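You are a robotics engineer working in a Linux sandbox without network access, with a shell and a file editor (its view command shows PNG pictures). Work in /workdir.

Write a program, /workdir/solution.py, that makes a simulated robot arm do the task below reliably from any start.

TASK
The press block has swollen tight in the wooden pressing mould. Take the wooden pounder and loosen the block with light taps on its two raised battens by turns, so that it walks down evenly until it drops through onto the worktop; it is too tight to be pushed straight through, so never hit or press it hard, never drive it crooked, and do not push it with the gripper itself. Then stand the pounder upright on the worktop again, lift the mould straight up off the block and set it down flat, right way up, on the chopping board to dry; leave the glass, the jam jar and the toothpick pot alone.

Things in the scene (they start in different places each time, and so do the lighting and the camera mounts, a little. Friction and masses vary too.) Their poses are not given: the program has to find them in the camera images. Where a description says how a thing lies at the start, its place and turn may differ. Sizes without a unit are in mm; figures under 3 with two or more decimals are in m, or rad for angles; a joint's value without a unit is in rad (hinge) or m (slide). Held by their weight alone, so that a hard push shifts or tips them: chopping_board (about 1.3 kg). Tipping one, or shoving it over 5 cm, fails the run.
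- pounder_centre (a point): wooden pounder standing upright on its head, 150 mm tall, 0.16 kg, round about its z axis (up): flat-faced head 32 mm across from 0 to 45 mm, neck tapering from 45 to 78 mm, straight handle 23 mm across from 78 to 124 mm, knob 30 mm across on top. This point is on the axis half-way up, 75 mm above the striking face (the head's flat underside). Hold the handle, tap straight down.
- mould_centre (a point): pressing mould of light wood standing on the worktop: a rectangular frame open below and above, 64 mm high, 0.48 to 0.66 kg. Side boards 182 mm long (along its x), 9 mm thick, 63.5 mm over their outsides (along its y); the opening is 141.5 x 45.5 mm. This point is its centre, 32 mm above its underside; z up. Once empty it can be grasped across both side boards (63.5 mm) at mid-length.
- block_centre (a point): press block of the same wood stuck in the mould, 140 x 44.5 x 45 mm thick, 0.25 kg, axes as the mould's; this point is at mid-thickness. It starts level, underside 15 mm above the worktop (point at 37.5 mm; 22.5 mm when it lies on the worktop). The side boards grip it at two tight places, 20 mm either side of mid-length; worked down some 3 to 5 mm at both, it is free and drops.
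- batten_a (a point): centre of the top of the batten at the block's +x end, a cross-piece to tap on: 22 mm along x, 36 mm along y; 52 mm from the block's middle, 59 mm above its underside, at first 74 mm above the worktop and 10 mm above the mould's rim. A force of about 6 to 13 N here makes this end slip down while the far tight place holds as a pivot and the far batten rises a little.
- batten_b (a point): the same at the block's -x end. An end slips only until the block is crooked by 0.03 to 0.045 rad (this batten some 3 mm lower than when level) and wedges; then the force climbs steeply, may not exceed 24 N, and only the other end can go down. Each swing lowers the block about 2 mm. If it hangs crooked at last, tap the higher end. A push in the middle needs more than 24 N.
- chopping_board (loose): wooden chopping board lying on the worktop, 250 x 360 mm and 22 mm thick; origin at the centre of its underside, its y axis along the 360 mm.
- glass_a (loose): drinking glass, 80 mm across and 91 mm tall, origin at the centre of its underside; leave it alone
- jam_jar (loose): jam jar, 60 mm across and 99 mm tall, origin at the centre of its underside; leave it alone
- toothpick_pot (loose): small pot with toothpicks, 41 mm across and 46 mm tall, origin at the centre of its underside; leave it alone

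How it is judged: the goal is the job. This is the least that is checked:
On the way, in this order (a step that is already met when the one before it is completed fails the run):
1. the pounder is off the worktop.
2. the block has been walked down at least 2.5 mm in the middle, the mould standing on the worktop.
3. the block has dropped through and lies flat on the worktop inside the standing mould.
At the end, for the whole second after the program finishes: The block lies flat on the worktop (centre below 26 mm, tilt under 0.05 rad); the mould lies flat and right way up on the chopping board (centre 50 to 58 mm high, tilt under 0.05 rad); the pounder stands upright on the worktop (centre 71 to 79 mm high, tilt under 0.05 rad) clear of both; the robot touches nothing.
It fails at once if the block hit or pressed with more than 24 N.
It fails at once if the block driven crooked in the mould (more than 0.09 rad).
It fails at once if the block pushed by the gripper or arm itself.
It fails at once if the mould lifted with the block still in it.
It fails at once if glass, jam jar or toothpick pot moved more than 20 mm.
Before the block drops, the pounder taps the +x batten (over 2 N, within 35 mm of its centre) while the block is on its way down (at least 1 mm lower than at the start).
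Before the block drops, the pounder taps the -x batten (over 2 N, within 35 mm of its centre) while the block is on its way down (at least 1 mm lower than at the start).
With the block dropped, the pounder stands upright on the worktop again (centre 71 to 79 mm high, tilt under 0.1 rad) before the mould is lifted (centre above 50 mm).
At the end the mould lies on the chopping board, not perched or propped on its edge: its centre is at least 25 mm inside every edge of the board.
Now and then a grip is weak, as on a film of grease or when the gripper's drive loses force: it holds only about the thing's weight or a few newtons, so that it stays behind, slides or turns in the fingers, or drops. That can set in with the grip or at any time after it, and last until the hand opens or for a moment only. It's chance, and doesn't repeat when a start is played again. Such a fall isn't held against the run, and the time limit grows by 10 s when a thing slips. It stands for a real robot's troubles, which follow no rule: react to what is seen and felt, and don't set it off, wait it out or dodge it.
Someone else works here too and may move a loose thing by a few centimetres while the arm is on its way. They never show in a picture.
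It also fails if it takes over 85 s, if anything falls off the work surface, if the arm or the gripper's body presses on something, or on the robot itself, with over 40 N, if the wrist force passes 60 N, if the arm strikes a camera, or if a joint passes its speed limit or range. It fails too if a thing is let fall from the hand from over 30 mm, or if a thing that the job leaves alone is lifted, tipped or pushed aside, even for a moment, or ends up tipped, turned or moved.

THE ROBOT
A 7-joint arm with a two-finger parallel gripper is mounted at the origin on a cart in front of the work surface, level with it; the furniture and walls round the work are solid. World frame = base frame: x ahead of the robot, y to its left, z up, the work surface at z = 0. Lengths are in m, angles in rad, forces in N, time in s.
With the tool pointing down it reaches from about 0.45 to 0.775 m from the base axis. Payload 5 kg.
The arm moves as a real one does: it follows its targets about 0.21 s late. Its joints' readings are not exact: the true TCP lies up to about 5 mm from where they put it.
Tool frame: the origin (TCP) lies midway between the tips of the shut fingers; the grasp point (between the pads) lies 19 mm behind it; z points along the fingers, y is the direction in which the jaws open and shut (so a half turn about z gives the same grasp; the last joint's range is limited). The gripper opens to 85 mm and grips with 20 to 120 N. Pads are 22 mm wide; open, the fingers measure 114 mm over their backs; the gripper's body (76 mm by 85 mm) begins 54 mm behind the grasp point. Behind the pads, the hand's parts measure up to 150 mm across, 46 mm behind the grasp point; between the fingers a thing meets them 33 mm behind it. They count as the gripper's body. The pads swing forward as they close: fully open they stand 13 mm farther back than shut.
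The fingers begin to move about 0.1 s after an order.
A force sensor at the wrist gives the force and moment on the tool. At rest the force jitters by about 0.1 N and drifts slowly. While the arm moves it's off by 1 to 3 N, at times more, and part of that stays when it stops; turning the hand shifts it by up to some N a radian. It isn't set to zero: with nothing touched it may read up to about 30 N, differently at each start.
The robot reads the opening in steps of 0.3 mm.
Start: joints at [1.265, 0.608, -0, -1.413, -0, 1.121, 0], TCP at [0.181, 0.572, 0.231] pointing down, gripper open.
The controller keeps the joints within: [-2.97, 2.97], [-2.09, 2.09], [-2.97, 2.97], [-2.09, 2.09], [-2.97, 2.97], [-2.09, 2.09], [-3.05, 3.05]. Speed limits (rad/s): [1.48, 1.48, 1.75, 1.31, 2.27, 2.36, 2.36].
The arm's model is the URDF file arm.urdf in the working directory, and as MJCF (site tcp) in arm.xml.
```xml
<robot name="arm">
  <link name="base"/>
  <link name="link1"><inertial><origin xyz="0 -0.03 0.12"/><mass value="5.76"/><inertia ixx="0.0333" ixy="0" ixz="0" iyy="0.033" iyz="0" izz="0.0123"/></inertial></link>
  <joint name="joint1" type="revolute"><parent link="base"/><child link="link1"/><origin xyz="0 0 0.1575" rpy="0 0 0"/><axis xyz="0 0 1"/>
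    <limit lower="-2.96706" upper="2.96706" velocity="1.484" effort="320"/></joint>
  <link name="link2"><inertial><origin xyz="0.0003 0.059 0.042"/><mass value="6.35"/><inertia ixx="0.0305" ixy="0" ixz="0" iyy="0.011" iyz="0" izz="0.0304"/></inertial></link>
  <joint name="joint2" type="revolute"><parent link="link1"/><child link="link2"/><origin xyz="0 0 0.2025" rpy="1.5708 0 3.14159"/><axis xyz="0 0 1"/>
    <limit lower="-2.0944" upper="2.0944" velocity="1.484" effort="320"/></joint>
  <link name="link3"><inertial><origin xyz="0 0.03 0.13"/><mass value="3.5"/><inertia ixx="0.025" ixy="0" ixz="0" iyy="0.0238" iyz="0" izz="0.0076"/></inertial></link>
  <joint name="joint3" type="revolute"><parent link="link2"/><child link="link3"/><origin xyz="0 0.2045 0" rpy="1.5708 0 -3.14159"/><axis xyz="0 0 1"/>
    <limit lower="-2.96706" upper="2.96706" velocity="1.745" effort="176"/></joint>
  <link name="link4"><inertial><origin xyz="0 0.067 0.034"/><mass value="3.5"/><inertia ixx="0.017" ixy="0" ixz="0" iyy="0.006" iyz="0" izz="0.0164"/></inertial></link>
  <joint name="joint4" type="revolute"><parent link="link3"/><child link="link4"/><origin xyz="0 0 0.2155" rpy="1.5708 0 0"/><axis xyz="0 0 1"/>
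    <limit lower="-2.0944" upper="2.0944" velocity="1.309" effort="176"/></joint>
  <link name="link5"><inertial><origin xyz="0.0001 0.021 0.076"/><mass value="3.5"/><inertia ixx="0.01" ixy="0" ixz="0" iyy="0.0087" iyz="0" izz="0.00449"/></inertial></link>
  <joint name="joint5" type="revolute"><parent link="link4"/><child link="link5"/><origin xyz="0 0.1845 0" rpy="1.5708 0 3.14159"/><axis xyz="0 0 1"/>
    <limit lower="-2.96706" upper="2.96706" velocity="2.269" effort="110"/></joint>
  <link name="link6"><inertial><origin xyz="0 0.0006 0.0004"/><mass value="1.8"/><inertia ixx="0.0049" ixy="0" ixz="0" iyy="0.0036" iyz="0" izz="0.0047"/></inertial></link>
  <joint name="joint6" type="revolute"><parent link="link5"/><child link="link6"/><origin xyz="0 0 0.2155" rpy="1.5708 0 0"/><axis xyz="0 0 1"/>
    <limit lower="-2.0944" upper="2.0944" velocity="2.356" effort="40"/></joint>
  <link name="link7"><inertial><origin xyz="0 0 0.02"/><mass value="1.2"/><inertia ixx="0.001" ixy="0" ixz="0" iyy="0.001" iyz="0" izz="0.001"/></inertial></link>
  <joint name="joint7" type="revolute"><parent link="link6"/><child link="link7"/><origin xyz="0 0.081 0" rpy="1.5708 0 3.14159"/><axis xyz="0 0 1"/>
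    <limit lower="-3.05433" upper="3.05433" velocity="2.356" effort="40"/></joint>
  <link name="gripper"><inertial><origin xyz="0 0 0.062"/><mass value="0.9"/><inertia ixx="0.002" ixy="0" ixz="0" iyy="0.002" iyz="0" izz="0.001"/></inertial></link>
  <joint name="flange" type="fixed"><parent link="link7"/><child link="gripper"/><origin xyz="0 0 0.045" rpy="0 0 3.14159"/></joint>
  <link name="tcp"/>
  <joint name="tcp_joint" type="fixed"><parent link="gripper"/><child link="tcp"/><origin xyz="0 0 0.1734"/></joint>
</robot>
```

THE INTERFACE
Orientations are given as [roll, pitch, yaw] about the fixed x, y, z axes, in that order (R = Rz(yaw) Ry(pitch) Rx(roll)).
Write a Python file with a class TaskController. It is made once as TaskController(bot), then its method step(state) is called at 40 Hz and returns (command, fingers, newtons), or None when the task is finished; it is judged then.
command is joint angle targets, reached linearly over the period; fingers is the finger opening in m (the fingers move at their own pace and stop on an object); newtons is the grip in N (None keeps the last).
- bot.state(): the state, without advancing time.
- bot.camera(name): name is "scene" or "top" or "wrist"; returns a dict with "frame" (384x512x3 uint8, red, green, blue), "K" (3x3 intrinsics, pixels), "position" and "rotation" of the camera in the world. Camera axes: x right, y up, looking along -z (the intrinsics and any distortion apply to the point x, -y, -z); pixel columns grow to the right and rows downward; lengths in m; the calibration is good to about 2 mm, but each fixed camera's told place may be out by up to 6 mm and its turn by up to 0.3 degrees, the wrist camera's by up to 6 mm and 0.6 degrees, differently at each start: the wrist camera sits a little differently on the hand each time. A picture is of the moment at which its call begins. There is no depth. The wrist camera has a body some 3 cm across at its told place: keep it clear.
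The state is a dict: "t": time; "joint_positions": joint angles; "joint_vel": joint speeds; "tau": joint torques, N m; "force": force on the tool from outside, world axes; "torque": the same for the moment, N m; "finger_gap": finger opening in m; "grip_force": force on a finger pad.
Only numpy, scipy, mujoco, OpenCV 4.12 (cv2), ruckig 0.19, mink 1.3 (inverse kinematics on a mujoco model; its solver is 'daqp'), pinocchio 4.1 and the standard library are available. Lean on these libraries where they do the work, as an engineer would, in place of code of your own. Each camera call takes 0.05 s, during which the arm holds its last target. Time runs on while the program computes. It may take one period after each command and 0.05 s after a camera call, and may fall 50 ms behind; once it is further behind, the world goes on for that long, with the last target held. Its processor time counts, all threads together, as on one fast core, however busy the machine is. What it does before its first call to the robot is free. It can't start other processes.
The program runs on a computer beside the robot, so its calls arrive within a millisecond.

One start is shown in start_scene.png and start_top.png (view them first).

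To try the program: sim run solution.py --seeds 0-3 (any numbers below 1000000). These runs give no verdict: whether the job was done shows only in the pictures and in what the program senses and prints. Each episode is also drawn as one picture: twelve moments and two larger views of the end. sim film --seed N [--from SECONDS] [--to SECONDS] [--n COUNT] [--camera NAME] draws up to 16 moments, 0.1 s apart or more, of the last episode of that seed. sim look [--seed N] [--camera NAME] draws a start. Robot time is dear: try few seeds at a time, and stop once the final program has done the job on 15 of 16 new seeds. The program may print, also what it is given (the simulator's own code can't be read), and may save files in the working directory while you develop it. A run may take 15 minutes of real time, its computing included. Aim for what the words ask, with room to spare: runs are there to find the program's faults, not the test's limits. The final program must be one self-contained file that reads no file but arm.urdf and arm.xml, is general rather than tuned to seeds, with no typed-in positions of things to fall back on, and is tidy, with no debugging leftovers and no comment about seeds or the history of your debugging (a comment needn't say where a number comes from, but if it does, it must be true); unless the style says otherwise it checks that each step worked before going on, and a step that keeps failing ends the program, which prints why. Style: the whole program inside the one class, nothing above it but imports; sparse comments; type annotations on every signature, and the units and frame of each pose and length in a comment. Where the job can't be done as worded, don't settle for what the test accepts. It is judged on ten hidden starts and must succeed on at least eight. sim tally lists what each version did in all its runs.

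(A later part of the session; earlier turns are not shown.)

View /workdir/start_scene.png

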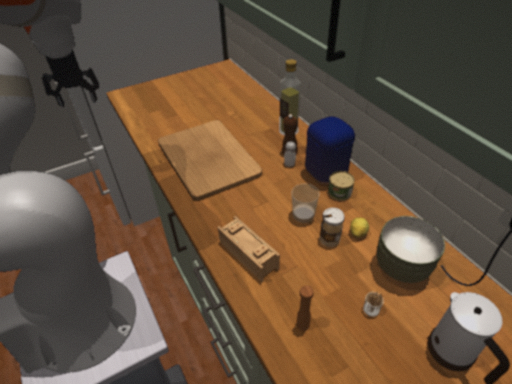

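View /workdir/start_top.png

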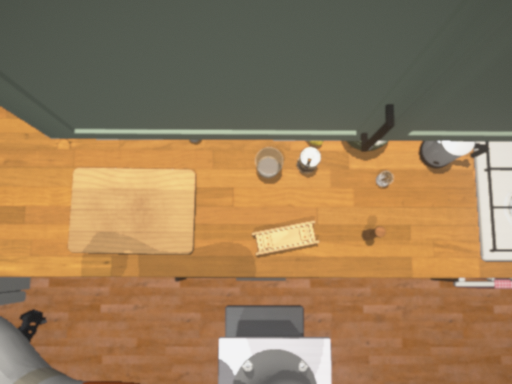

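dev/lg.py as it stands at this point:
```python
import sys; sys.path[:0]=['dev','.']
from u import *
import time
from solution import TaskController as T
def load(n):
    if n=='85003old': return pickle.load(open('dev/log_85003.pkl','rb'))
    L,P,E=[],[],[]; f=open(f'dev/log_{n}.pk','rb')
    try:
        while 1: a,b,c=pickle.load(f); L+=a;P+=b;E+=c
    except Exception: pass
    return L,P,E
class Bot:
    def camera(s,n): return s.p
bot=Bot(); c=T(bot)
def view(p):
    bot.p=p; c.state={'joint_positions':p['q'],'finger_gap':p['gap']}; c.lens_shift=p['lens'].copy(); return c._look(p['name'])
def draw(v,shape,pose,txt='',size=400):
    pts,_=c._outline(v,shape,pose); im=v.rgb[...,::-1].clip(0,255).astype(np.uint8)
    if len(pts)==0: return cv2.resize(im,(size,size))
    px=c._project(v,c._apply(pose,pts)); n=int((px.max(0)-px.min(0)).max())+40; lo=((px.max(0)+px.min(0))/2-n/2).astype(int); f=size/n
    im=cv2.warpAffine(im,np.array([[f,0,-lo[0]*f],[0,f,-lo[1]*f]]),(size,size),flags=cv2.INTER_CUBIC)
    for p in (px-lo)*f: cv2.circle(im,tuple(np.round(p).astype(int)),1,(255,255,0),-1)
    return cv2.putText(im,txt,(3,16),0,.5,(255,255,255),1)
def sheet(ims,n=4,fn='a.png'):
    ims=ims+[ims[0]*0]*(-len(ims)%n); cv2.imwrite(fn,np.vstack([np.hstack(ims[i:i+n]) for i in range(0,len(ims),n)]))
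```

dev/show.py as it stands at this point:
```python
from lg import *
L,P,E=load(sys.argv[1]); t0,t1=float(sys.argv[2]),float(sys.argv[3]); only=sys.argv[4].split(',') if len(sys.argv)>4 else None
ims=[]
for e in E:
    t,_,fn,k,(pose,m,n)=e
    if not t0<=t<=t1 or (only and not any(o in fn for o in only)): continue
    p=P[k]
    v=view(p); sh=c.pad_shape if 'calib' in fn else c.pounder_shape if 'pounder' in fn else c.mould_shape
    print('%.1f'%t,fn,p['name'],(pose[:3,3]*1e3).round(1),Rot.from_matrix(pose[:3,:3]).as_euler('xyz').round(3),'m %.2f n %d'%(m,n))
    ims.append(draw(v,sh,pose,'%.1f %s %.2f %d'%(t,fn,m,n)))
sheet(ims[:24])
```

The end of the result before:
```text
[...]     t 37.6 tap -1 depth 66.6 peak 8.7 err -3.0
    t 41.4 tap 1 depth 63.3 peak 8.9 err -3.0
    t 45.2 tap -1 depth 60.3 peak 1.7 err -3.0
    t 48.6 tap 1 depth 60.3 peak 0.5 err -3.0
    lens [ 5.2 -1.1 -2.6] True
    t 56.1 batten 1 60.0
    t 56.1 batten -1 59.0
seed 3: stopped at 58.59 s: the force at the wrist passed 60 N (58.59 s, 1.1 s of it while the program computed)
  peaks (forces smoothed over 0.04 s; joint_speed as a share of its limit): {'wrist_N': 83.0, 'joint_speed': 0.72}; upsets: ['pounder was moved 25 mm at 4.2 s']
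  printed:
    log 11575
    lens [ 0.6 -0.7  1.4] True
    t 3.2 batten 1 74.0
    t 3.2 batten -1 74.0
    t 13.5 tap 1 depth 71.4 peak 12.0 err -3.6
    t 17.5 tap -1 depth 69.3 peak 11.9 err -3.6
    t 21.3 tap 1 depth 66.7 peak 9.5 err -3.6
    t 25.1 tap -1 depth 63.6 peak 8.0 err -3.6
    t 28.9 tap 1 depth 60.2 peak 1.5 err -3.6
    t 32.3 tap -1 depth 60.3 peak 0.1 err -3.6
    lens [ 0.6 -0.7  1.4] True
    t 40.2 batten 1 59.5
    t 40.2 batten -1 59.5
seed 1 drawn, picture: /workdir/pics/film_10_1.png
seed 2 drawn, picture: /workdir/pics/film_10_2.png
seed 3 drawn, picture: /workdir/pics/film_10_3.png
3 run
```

```bash
cd /workdir && cat > dev/tl.py <<'E'
from lg import *
L,P,E=load(sys.argv[1]); t0=float(sys.argv[2]); t1=float(sys.argv[3]) if len(sys.argv)>3 else 999
prev=None; F0=L[0]['force']
for l in L:
    w='/'.join(l['w'][1:])
    if t0<=l['t']<=t1 and (w!=prev or l is L[-1]): print('%.2f %-60s'%(l['t'],w),(l['p']*1e3).round(1),(l['force']-F0).round(1),round(l['finger_gap']*1e3,1),round(l['grip_force']))
    prev=w
E
python3 dev/tl.py 75859 41; python3 dev/show.py 75859 41 99
```

View /workdir/a.png

```text
42.82 _shift_mould/_view_mould/_settle                             [527.5  50.  118.3] [-1.4  0.5  0.1] 85.0 0
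43.07 _shift_mould/_lift_mould/_move                               [528.   45.7 116.5] [-1.8  0.9  0.3] 85.0 0
43.90 _shift_mould/_lift_mould/_settle                             [531.5  34.7  90.9] [-1.8  0.3 -0.8] 78.1 0
44.25 _shift_mould/_lift_mould/_feel                               [532.7  30.4  80.7] [-1.8  1.4  0.2] 78.1 0
45.23 _shift_mould/_lift_mould/_move                               [532.9  30.   71.9] [-1.8  1.   0.3] 78.1 0
45.58 _shift_mould/_lift_mould/_settle                             [533.   30.   63.2] [-1.5  0.9  0.2] 78.1 0
45.88 _shift_mould/_lift_mould/_close                              [532.9  30.   56.6] [-1.9  1.   0.3] 78.1 0
46.10 _shift_mould/_lift_mould/_close/_wait                        [533.   30.   56.2] [-3.4  1.5 12.1] 63.0 26
46.20 _shift_mould/_lift_mould/_move                               [533.   30.   56.2] [-2.9  1.4  7.6] 63.0 27
46.50 _shift_mould/_lift_mould/_settle                             [532.7  30.   59.1] [-2.3  1.6 -5.8] 63.0 29
46.62 _shift_mould/_lift_mould/_carry                              [532.8  30.   62.1] [-1.8  1.  -5.8] 62.3 83
47.65 _shift_mould/_lift_mould/_settle                             [532.9  30.  118.8] [-1.7  1.1 -5.1] 62.3 83
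47.77 _shift_mould/_lay_mould/_carry                               [532.9  30.  124.9] [-1.8  2.2 -5.2] 62.3 83
49.98 _shift_mould/_lay_mould/_settle                              [462.5 415.3 128.4] [-2.1  4.3 -5.7] 62.3 83
50.17 _shift_mould/_lay_mould/_lower/_move                         [462.1 430.7 128.4] [-1.4  2.3 -6.1] 62.3 83
50.62 _shift_mould/_lay_mould/_lower/_settle                       [462.  434.  116.1] [-1.   1.7 -6.4] 62.3 83
50.90 _shift_mould/_lay_mould/_lower/_feel                         [462. 434. 108.] [-1.1  1.7 -5.9] 62.3 83
53.40 _shift_mould/_lay_mould/_release                             [462.1 434.1  80.2] [-2.9 -0.3  3.8] 62.3 84
53.60 _shift_mould/_lay_mould/_release/_move                       [462.1 434.1  79.7] [-1.6  1.7  0.2] 74.6 0
54.12 _shift_mould/_lay_mould/_release/_settle                     [464.2 434.5 115.1] [-1.4  0.1  1.4] 78.1 0
54.50 _shift_mould/_view_mould/_move                               [464.8 434.5 129.6] [-1.6  1.8  0.4] 78.1 0
54.88 _shift_mould/_view_mould/_settle                             [463.4 442.2 135.7] [-1.7  1.6  0.3] 78.1 0
55.20 _shift_mould/_view_mould/_move                               [462.  448.5 140.4] [-1.7  1.8  0.2] 78.1 0
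57.02 _shift_mould/_view_mould/_settle                             [521.3  54.4 117.3] [-1.5 -1.3  0.3] 78.1 0
57.42 _shift_mould/_lift_mould/_move                               [523.3  33.4 116. ] [-1.5  1.6  0.3] 78.1 0
58.57 _shift_mould/_lift_mould/_move                               [533.   76.1  12.5] [-17.  -13.7 127. ] 78.1 0
43.1 _fit_mould wrist [532.8  30.2   2.2] [ 0.     0.    -1.297] m 0.94 n 414
44.2 _fit_mould wrist [532.9  30.    2. ] [ 0.     0.    -1.296] m 0.93 n 356
46.6 _see_held_mould wrist [535.1  31.    6.8] [ 0.048  0.008 -1.292] m 0.94 n 268
47.8 _see_held_mould wrist [535.5  31.1  69.6] [ 0.053  0.009 -1.291] m 0.90 n 228
50.2 _see_held_mould wrist [461.9 430.6  72.9] [-0.   -0.   -1.57] m 0.00 n 0
55.2 _fit_mould wrist [462.  433.9  24.7] [-0.    -0.    -1.571] m 0.00 n 0
55.2 _fit_fallen_mould wrist [462.  433.9   0. ] [ 0.     0.    -1.571] m 0.00 n 0
55.2 _fit_fallen_mould wrist [462.9 438.1 148.4] [ 0.535 -0.97  -2.05 ] m 0.08 n 22
55.2 _fit_fallen_mould wrist [462.  433.9   0. ] [ 0.     0.    -1.321] m 0.00 n 0
55.2 _fit_fallen_mould wrist [462.  433.9  40. ] [ 0.     0.    -1.571] m 0.00 n 0
55.2 _fit_fallen_mould wrist [470.7 440.8 100.9] [ 0.211 -0.763 -1.912] m 0.27 n 67
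55.2 _fit_fallen_mould wrist [509.4 447.   39.1] [ 0.028 -0.025 -1.634] m 0.37 n 165
57.4 _fit_mould wrist [524.5   6.3  -0.2] [ 0.     0.    -1.295] m 0.34 n 153
57.4 _fit_fallen_mould wrist [543.1  63.8 -82.9] [ 0.113 -0.054 -1.311] m 0.78 n 224
57.4 _fit_fallen_mould wrist [ 535.4   88.2 -102.1] [-0.016 -0.039 -1.306] m 0.83 n 225
57.4 _fit_fallen_mould wrist [547.5  16.3  -4.5] [-0.006  0.028 -1.295] m 0.33 n 139
57.4 _fit_fallen_mould wrist [526.  18.  40.] [ 0.     0.    -1.396] m 0.00 n 0
57.4 _fit_fallen_mould wrist [543.4  19.5  35. ] [ 0.077 -0.769 -1.374] m 0.53 n 161
57.4 _fit_fallen_mould wrist [548.2   1.2  37.2] [ 0.001 -0.01  -1.303] m 0.33 n 124
```

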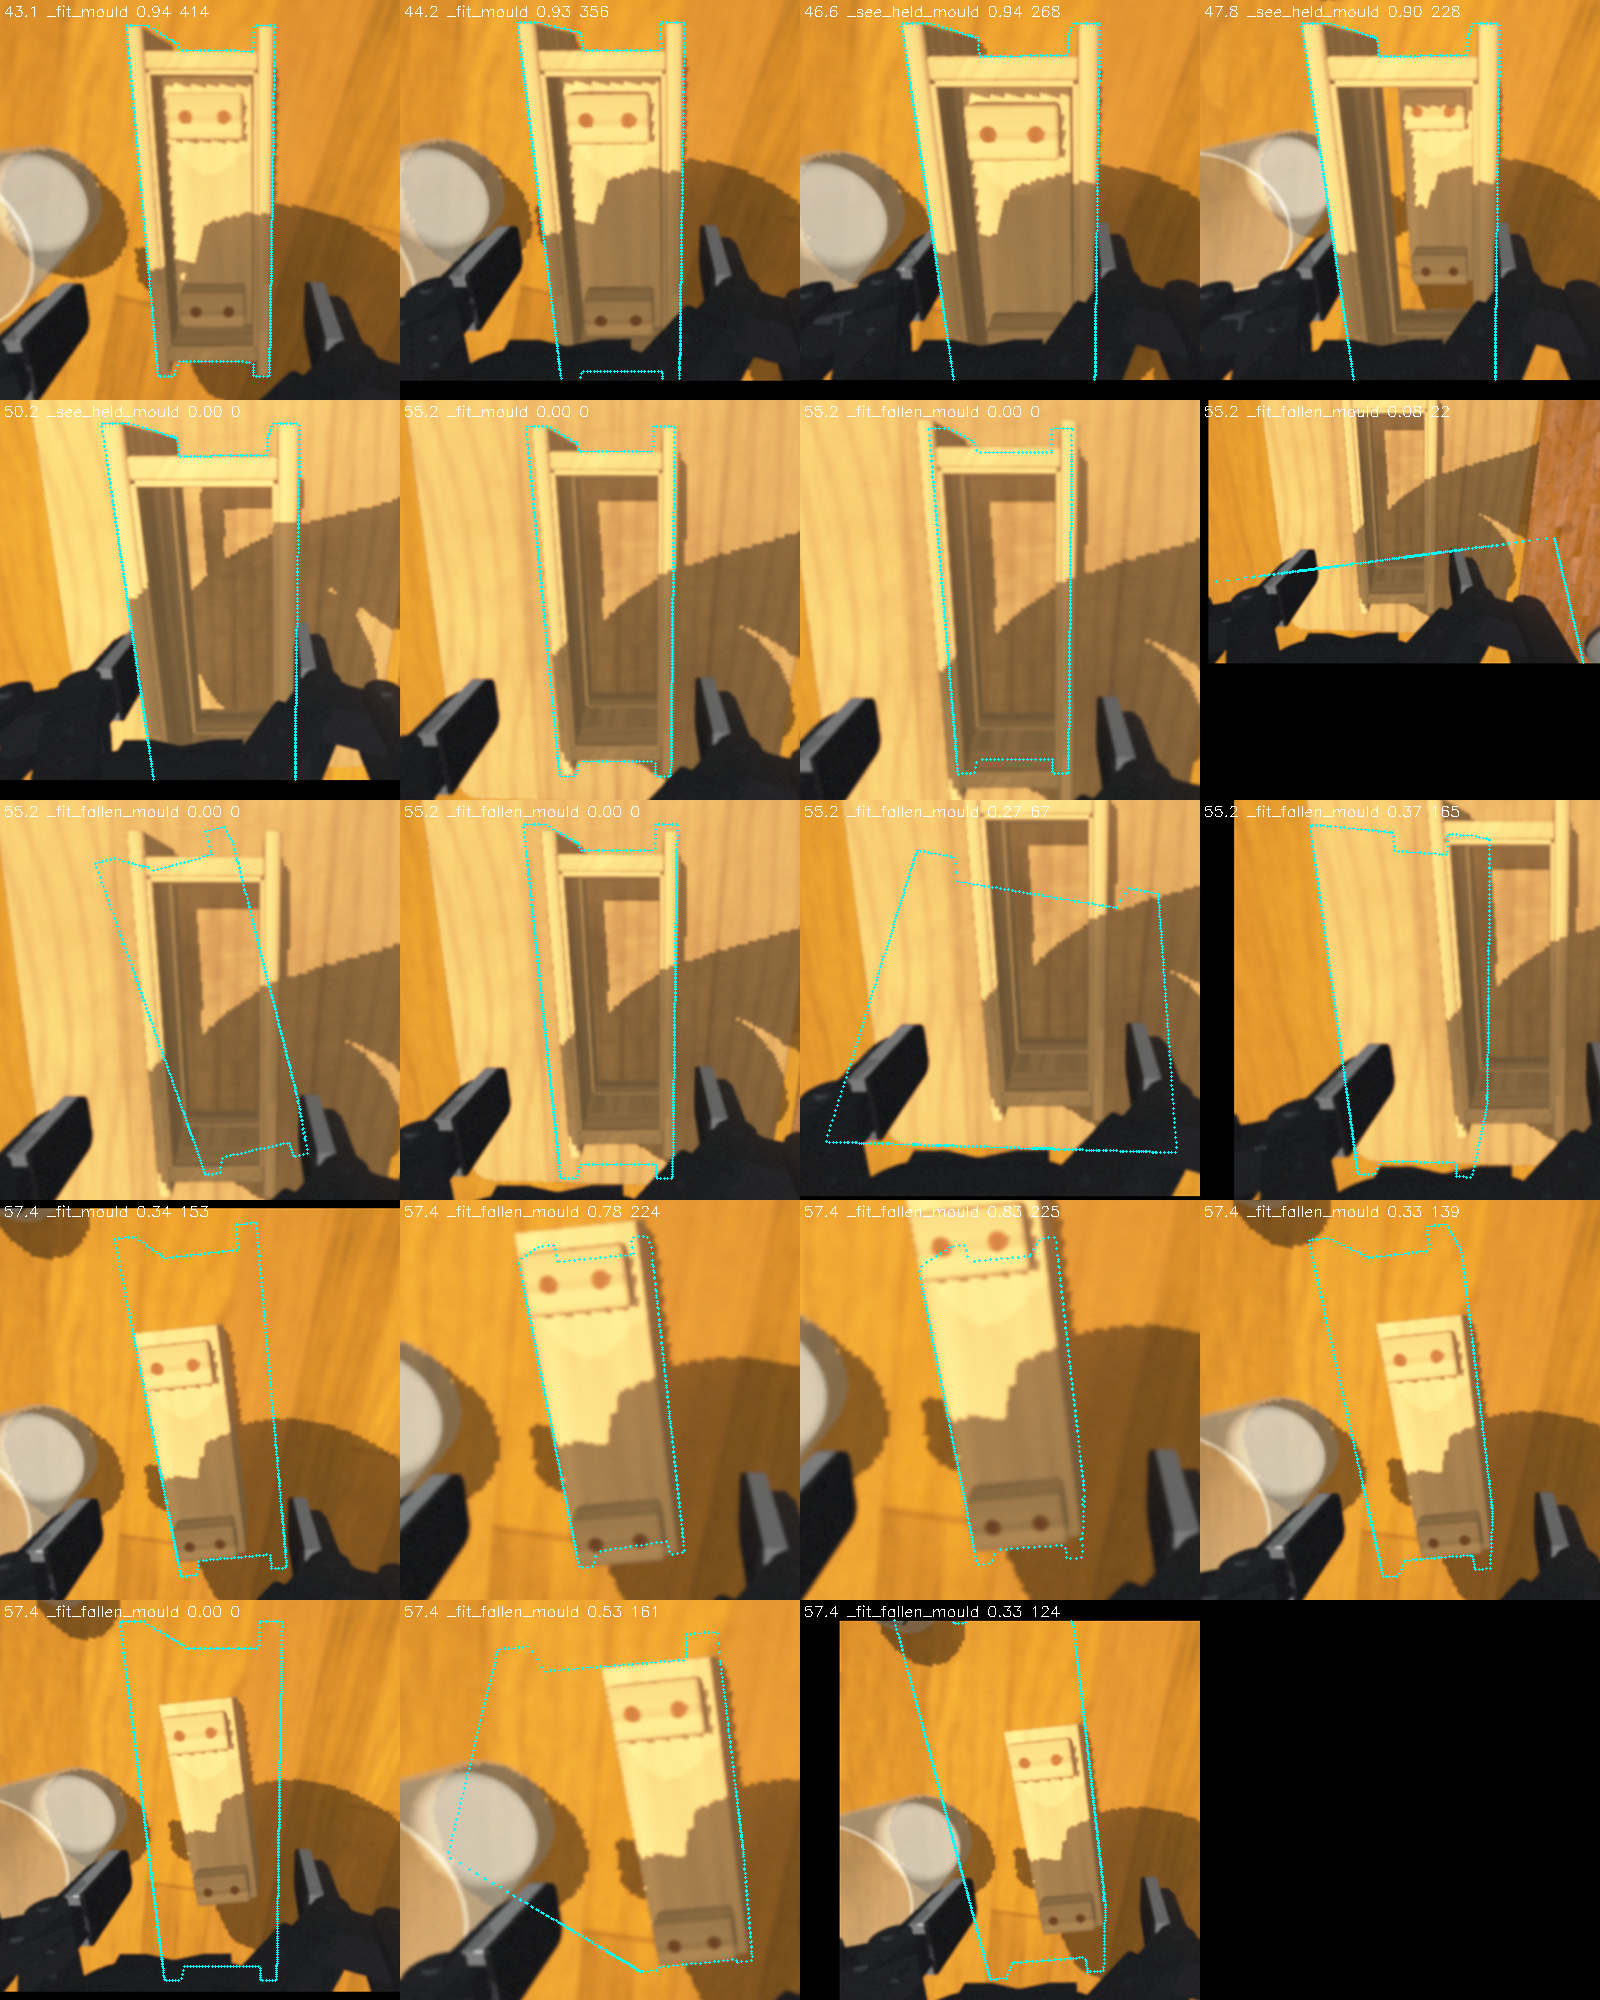

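```bash
cd /workdir && python3 - <<'E'
import sys; sys.path[:0]=['dev']
from lg import *
ims=[]
for n in ('75859','63333','11575'):
    L,P,E=load(n)
    p=[p for p in P if p['name']=='wrist' and '_view_mould' in p['where']][1]
    k=[e for e in E if e[2]=='_fit_mould'][1]; v0=view(P[k[3]]); fine=k[4][0]
    side = c._sample(v0.rgb, c._project(v0, c._apply(fine, c._box((-0.07, -0.06), (-0.01, 0, 0.01), (0.01, 0.02, 0.03)))))
    print(np.median(side[:,2]/side[:,1]))
    v=view(p); r,g,b=cv2.split(v.rgb)
    ims+=[p['frame'][...,::-1]]+[np.clip(x,0,255).astype(np.uint8)[...,None].repeat(3,2) for x in ((b/r-.35)*900,(b/g-.45)*900)]
sheet(ims,3)
E
python3 dev/tl.py 63333 8 31 | cut -c1-150
```

View /workdir/a.png

```text
8.26 _take_pounder/_settle                                        [ 518.  -237.9  113.1] [-0.7  0.4 -1.4] 21.3 59
8.61 _walk_block_down/_move                                       [ 517.9 -237.8  122.3] [-0.6  0.  -2. ] 21.3 59
10.18 _walk_block_down/_settle                                     [458.9 -68.7 185.6] [-2.2  1.6 -2.1] 21.3 59
10.38 _walk_block_down/_move                                       [452.  -52.3 185. ] [-1.3  1.1 -1.5] 21.3 59
10.73 _walk_block_down/_settle                                     [450.5 -49.  183.4] [-0.7  0.3 -1.7] 21.3 59
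10.86 _walk_block_down/_tap/_tap/_wait                             [450.4 -48.9 181.3] [-0.9  0.1 -1.6] 21.3 59
10.96 _walk_block_down/_tap/_tap                                   [450.4 -48.8 180.6] [-0.6 -0.1 -1.8] 21.3 59
14.83 _walk_block_down/_move                                       [450.3 -49.2 159.2] [-1.3 -1.1 11. ] 21.3 70
15.93 _walk_block_down/_settle                                     [469.9  25.5 182. ] [ 0.6  2.5 -1.3] 21.3 70
16.13 _stand_pounder/_move                                         [473.2  40.9 182. ] [-1.   1.  -1.9] 21.3 70
18.08 _stand_pounder/_settle                                       [ 518.2 -233.7  129.8] [-0.8  0.4 -2.9] 21.3 70
18.26 _stand_pounder/_lower/_move                                  [ 517.9 -233.7  117.2] [-0.3  0.5 -1.7] 21.3 70
18.68 _stand_pounder/_lower/_settle                                [ 518.  -233.8  103.7] [-0.2  0.2 -1.8] 21.3 70
19.01 _stand_pounder/_lower/_feel                                  [ 517.9 -233.8   95.1] [-0.8  0.5 -1.9] 21.3 70
19.98 _stand_pounder/_release                                      [ 517.9 -233.8   88.6] [-1.   1.6  4.9] 21.3 70
20.51 _stand_pounder/_release/_move                                [ 517.9 -233.8   88.6] [-0.9  0.4 -0.3] 81.2 0
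21.16 _stand_pounder/_release/_settle                              [ 518.5 -177.8  120.9] [-1.2  1.4  0. ] 85.0 0
21.53 _take_pounder/_move                                          [ 517.9 -164.9  128.2] [-0.7  0.3 -0. ] 85.0 0
21.88 _take_pounder/_settle                                        [ 517.6 -165.5  131.8] [-0.5 -0.7  0.4] 85.0 0
22.13 _take_pounder/_move                                          [ 517.3 -166.7  135.9] [-0.7 -0.   0.2] 85.0 0
23.23 _take_pounder/_settle                                        [ 516.7 -226.   102.6] [-0.1 -0.7 -0.2] 85.0 0
23.58 _take_pounder/_move                                          [ 516.6 -236.    96.7] [-0.7 -0.   0.2] 85.0 0
23.83 _take_pounder/_settle                                        [ 516.7 -236.    96.7] [-0.8 -0.1  0.2] 85.0 0
24.01 _take_pounder/_close                                         [ 517.  -234.8   97.6] [-0.8  0.3  0. ] 85.0 0
24.56 _take_pounder/_close/_wait                                   [ 517.1 -234.4   97.9] [0.1 0.3 1.6] 22.0 26
24.66 _take_pounder/_wait                                          [ 517.2 -234.4   97.9] [-0.4  0.4  1.3] 22.0 26
24.81 _take_pounder/_move                                          [ 517.2 -234.4   98. ] [-0.3  0.9  2.6] 21.3 68
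25.28 _take_pounder/_settle                                        [ 517.2 -234.4  113.2] [-0.9  0.2 -1.3] 21.0 68
25.63 _walk_block_down/_move                                       [ 517.1 -234.4  122.4] [-0.8  0.2 -1.4] 21.0 68
27.41 _walk_block_down/_settle                                     [478.   26.1 182.9] [-2.2  2.4 -1.6] 21.0 68
27.58 _walk_block_down/_move                                       [475.   40.3 182.4] [-1.   0.6 -2.1] 21.0 68
27.93 _walk_block_down/_settle                                     [474.1  44.1 180.7] [-1.1  0.4 -1.7] 21.0 68
28.06 _walk_block_down/_tap/_tap/_wait                             [474.1  44.1 178.6] [-0.8  0.1 -2. ] 21.0 68
28.16 _walk_block_down/_tap/_tap                                   [474.1  44.1 177.8] [-0.8  0.1 -2. ] 21.0 68
30.31 _walk_block_down/_move                                       [474.1  44.1 167.8] [-1.7  2.  10.6] 21.0 69
Traceback (most recent call last):
  File "<stdin>", line 6, in <module>
IndexError: list index out of range
```

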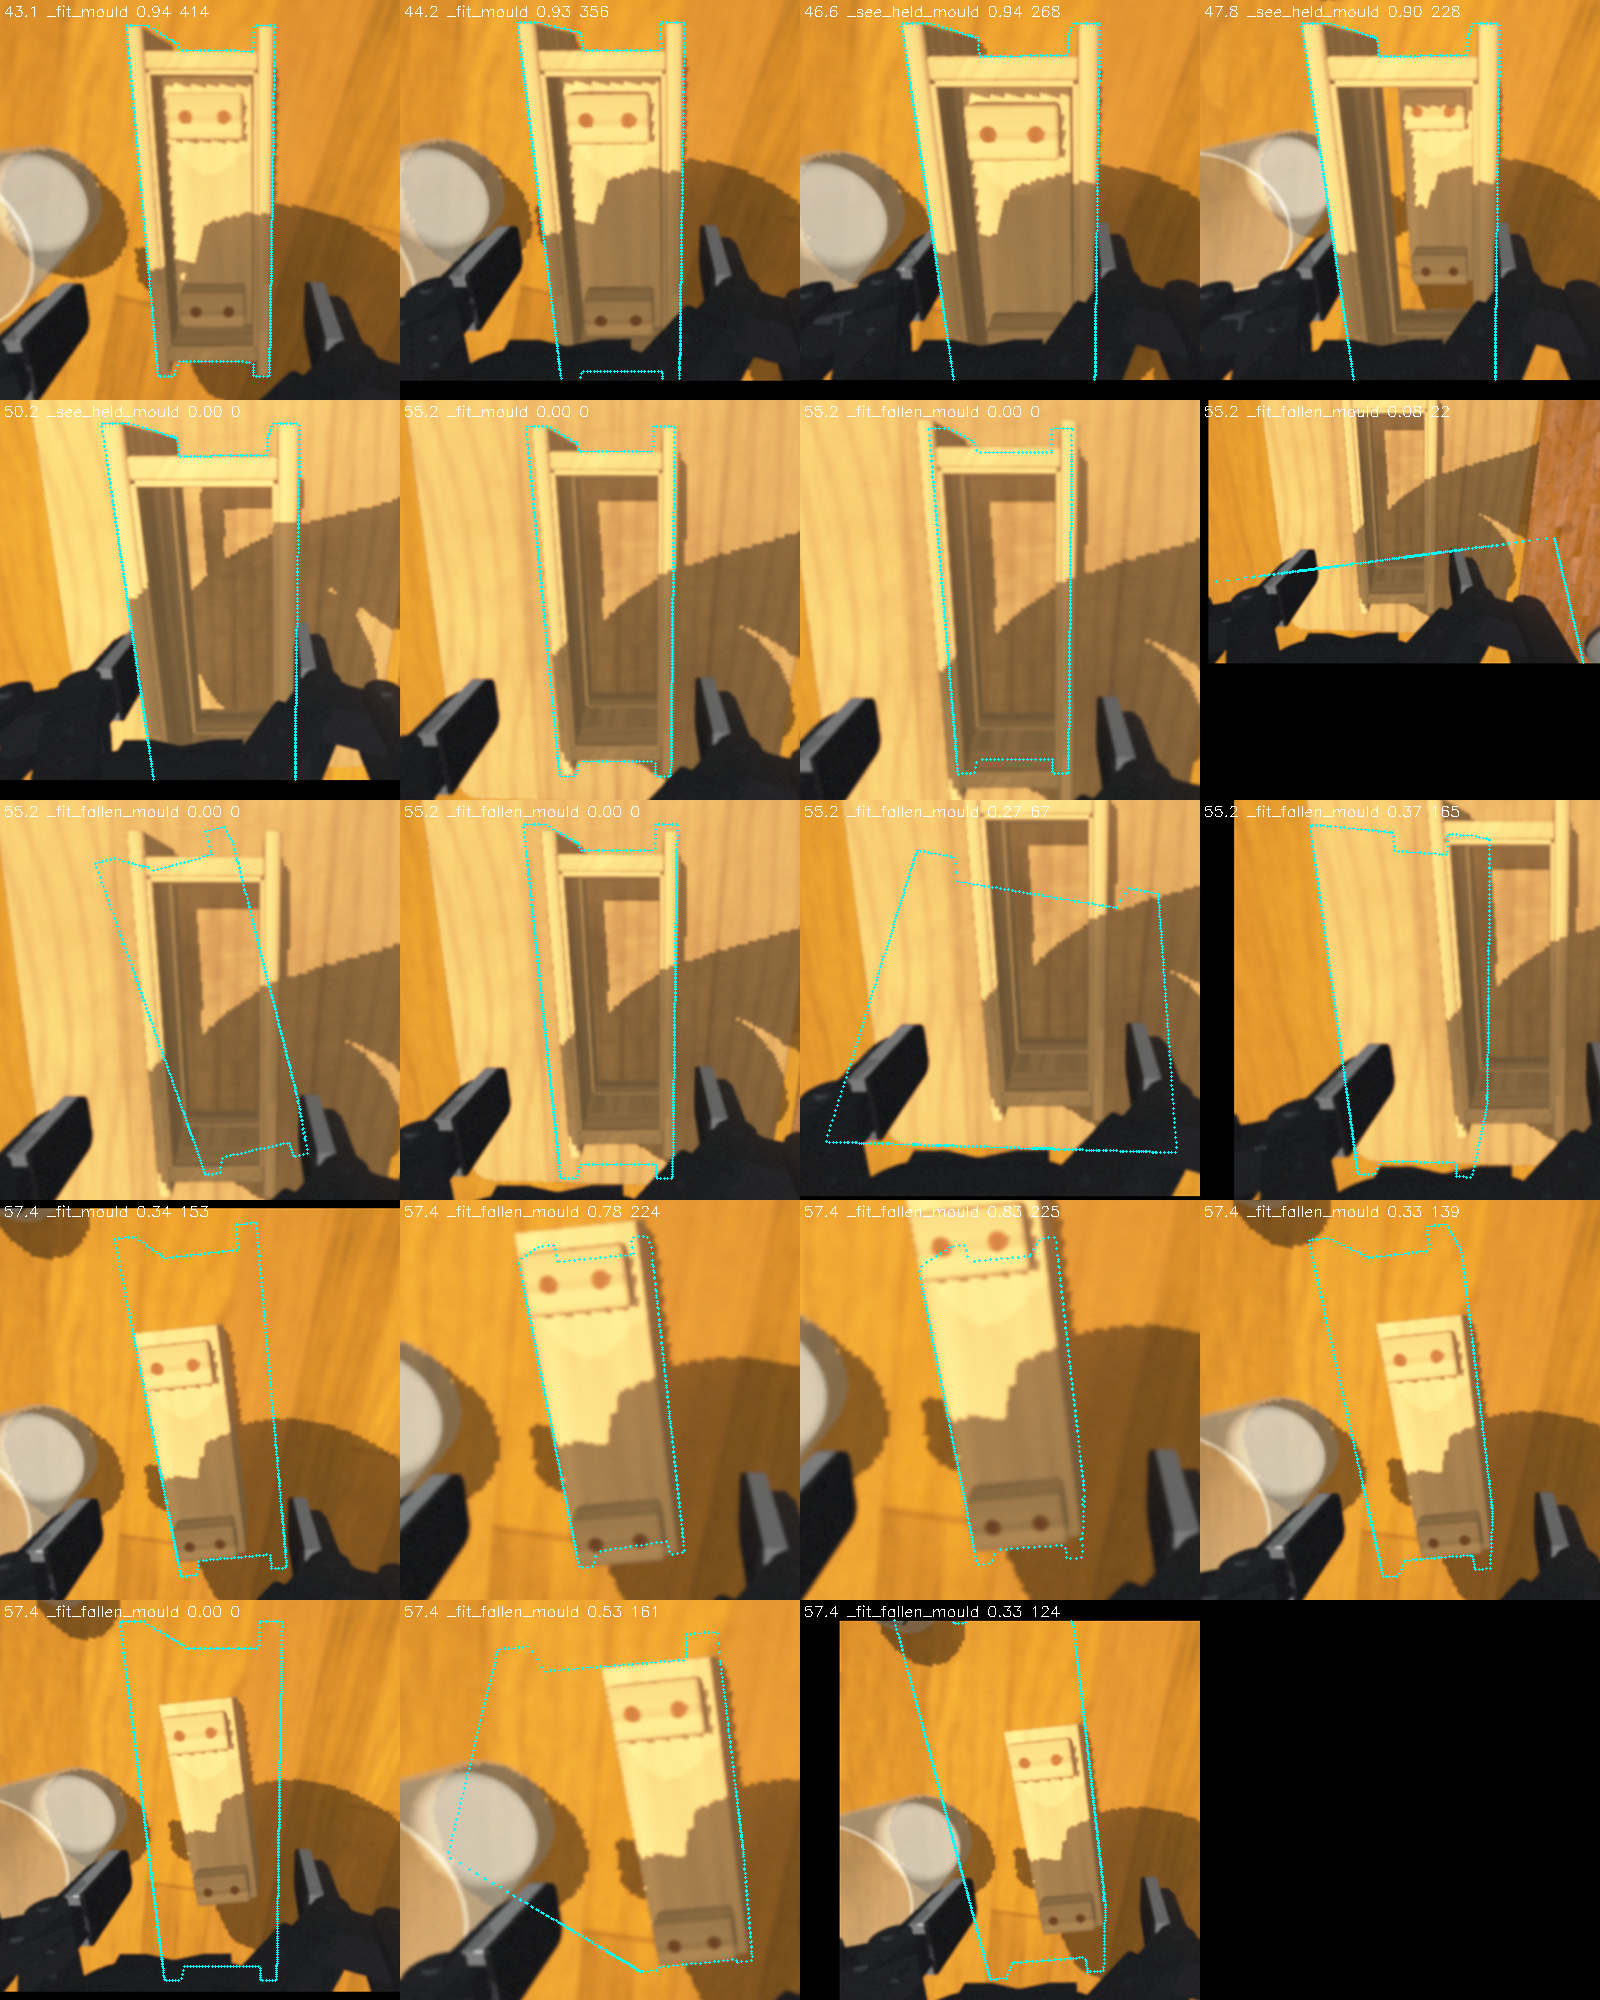

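```bash
cd /workdir && python3 - <<'E'
import sys; sys.path[:0]=['dev']
from lg import *
ims=[]
for n in ('75859','63333','11575'):
    L,P,E=load(n)
    p=P[[e for e in E if e[2]=='_fit_fallen_mould'][0][3]]
    k=[e for e in E if e[2]=='_fit_mould'][1]; v0=view(P[k[3]]); fine=k[4][0]
    side = c._sample(v0.rgb, c._project(v0, c._apply(fine, c._box((-0.07, -0.06), (-0.01, 0, 0.01), (0.01, 0.02, 0.03)))))
    print(np.median(side[:,2]/side[:,1]))
    v=view(p); r,g,b=cv2.split(v.rgb)
    ims+=[p['frame'][...,::-1]]+[np.clip(x,0,255).astype(np.uint8)[...,None].repeat(3,2) for x in ((b/r-.35)*900,(b/g-.45)*900)]
sheet(ims,3)
L,P,E=load('63333'); g=lambda k:np.array([l[k] for l in L]); t=g('t'); m=(t>6)&(t<17); F=g('force')-L[0]['force']
cv2.imwrite('b.png',np.vstack([plot([(t[m],F[m,i]) for i in range(3)]),plot([(t[m],g('grip_force')[m]),(t[m],g('finger_gap')[m]*1e3)])]))
for e in E:
    if 'pounder' in e[2] and e[0]<28:
        p=P[e[3]]; H=c._forward(p['q']); print('%.1f'%e[0],e[2],(e[4][0][:3,3]*1e3).round(1),((np.linalg.inv(H)@e[4][0]@[0,0,.1,1])[:3]*1e3).round(1),e[4][1:])
E
```

View /workdir/a.png

View /workdir/b.png

```text
0.6104184
0.6408075
0.67087233
5.0 _see_pounder [ 517.7 -240.8   -3.9] [  6.1 -15.7  98.7] (np.float64(0.9836065573770492), 120)
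6.5 _see_pounder [ 517.9 -237.9   -2.2] [ 0.  -0.3 -2.8] (np.float64(0.8648648648648649), 128)
7.8 _see_held_pounder [ 518.  -238.2   -2.1] [ 0.2 -0.   0.3] (np.float64(0.7520661157024794), 91)
8.6 _see_held_pounder [ 518.  -238.1   22.4] [ 0.2 -0.   0.1] (np.float64(0.7666666666666667), 92)
10.4 _see_held_pounder [452.1 -52.6  85.1] [ 0.2 -0.1  0.3] (np.float64(0.743801652892562), 90)
16.1 _see_held_pounder [473.3  36.7  91.2] [10.1 -0.1 -0.9] (np.float64(0.7109375), 91)
18.3 _see_held_pounder [ 518.  -237.9   26.4] [10.1 -0.1 -1. ] (np.float64(0.6796875), 87)
21.5 _see_pounder [ 517.3 -236.3   -3.3] [ 8.2  0.7 77.6] (np.float64(1.0), 130)
22.1 _see_pounder [ 516.6 -236.5   -3.6] [ 0.4  0.8 80.2] (np.float64(0.9918032786885246), 121)
23.6 _see_pounder [ 517.1 -234.4   -2.1] [ 0.2 -0.6 -2. ] (np.float64(0.8648648648648649), 128)
24.8 _see_held_pounder [ 517.  -234.7   -2.1] [0.1 0.2 0.2] (np.float64(0.7333333333333333), 88)
25.6 _see_held_pounder [ 517.  -234.6   22.1] [-0.1  0.1  0.3] (np.float64(0.7416666666666667), 89)
27.6 _see_held_pounder [474.8  40.1  82.3] [-0.   0.2  0.3] (np.float64(0.725), 87)
```

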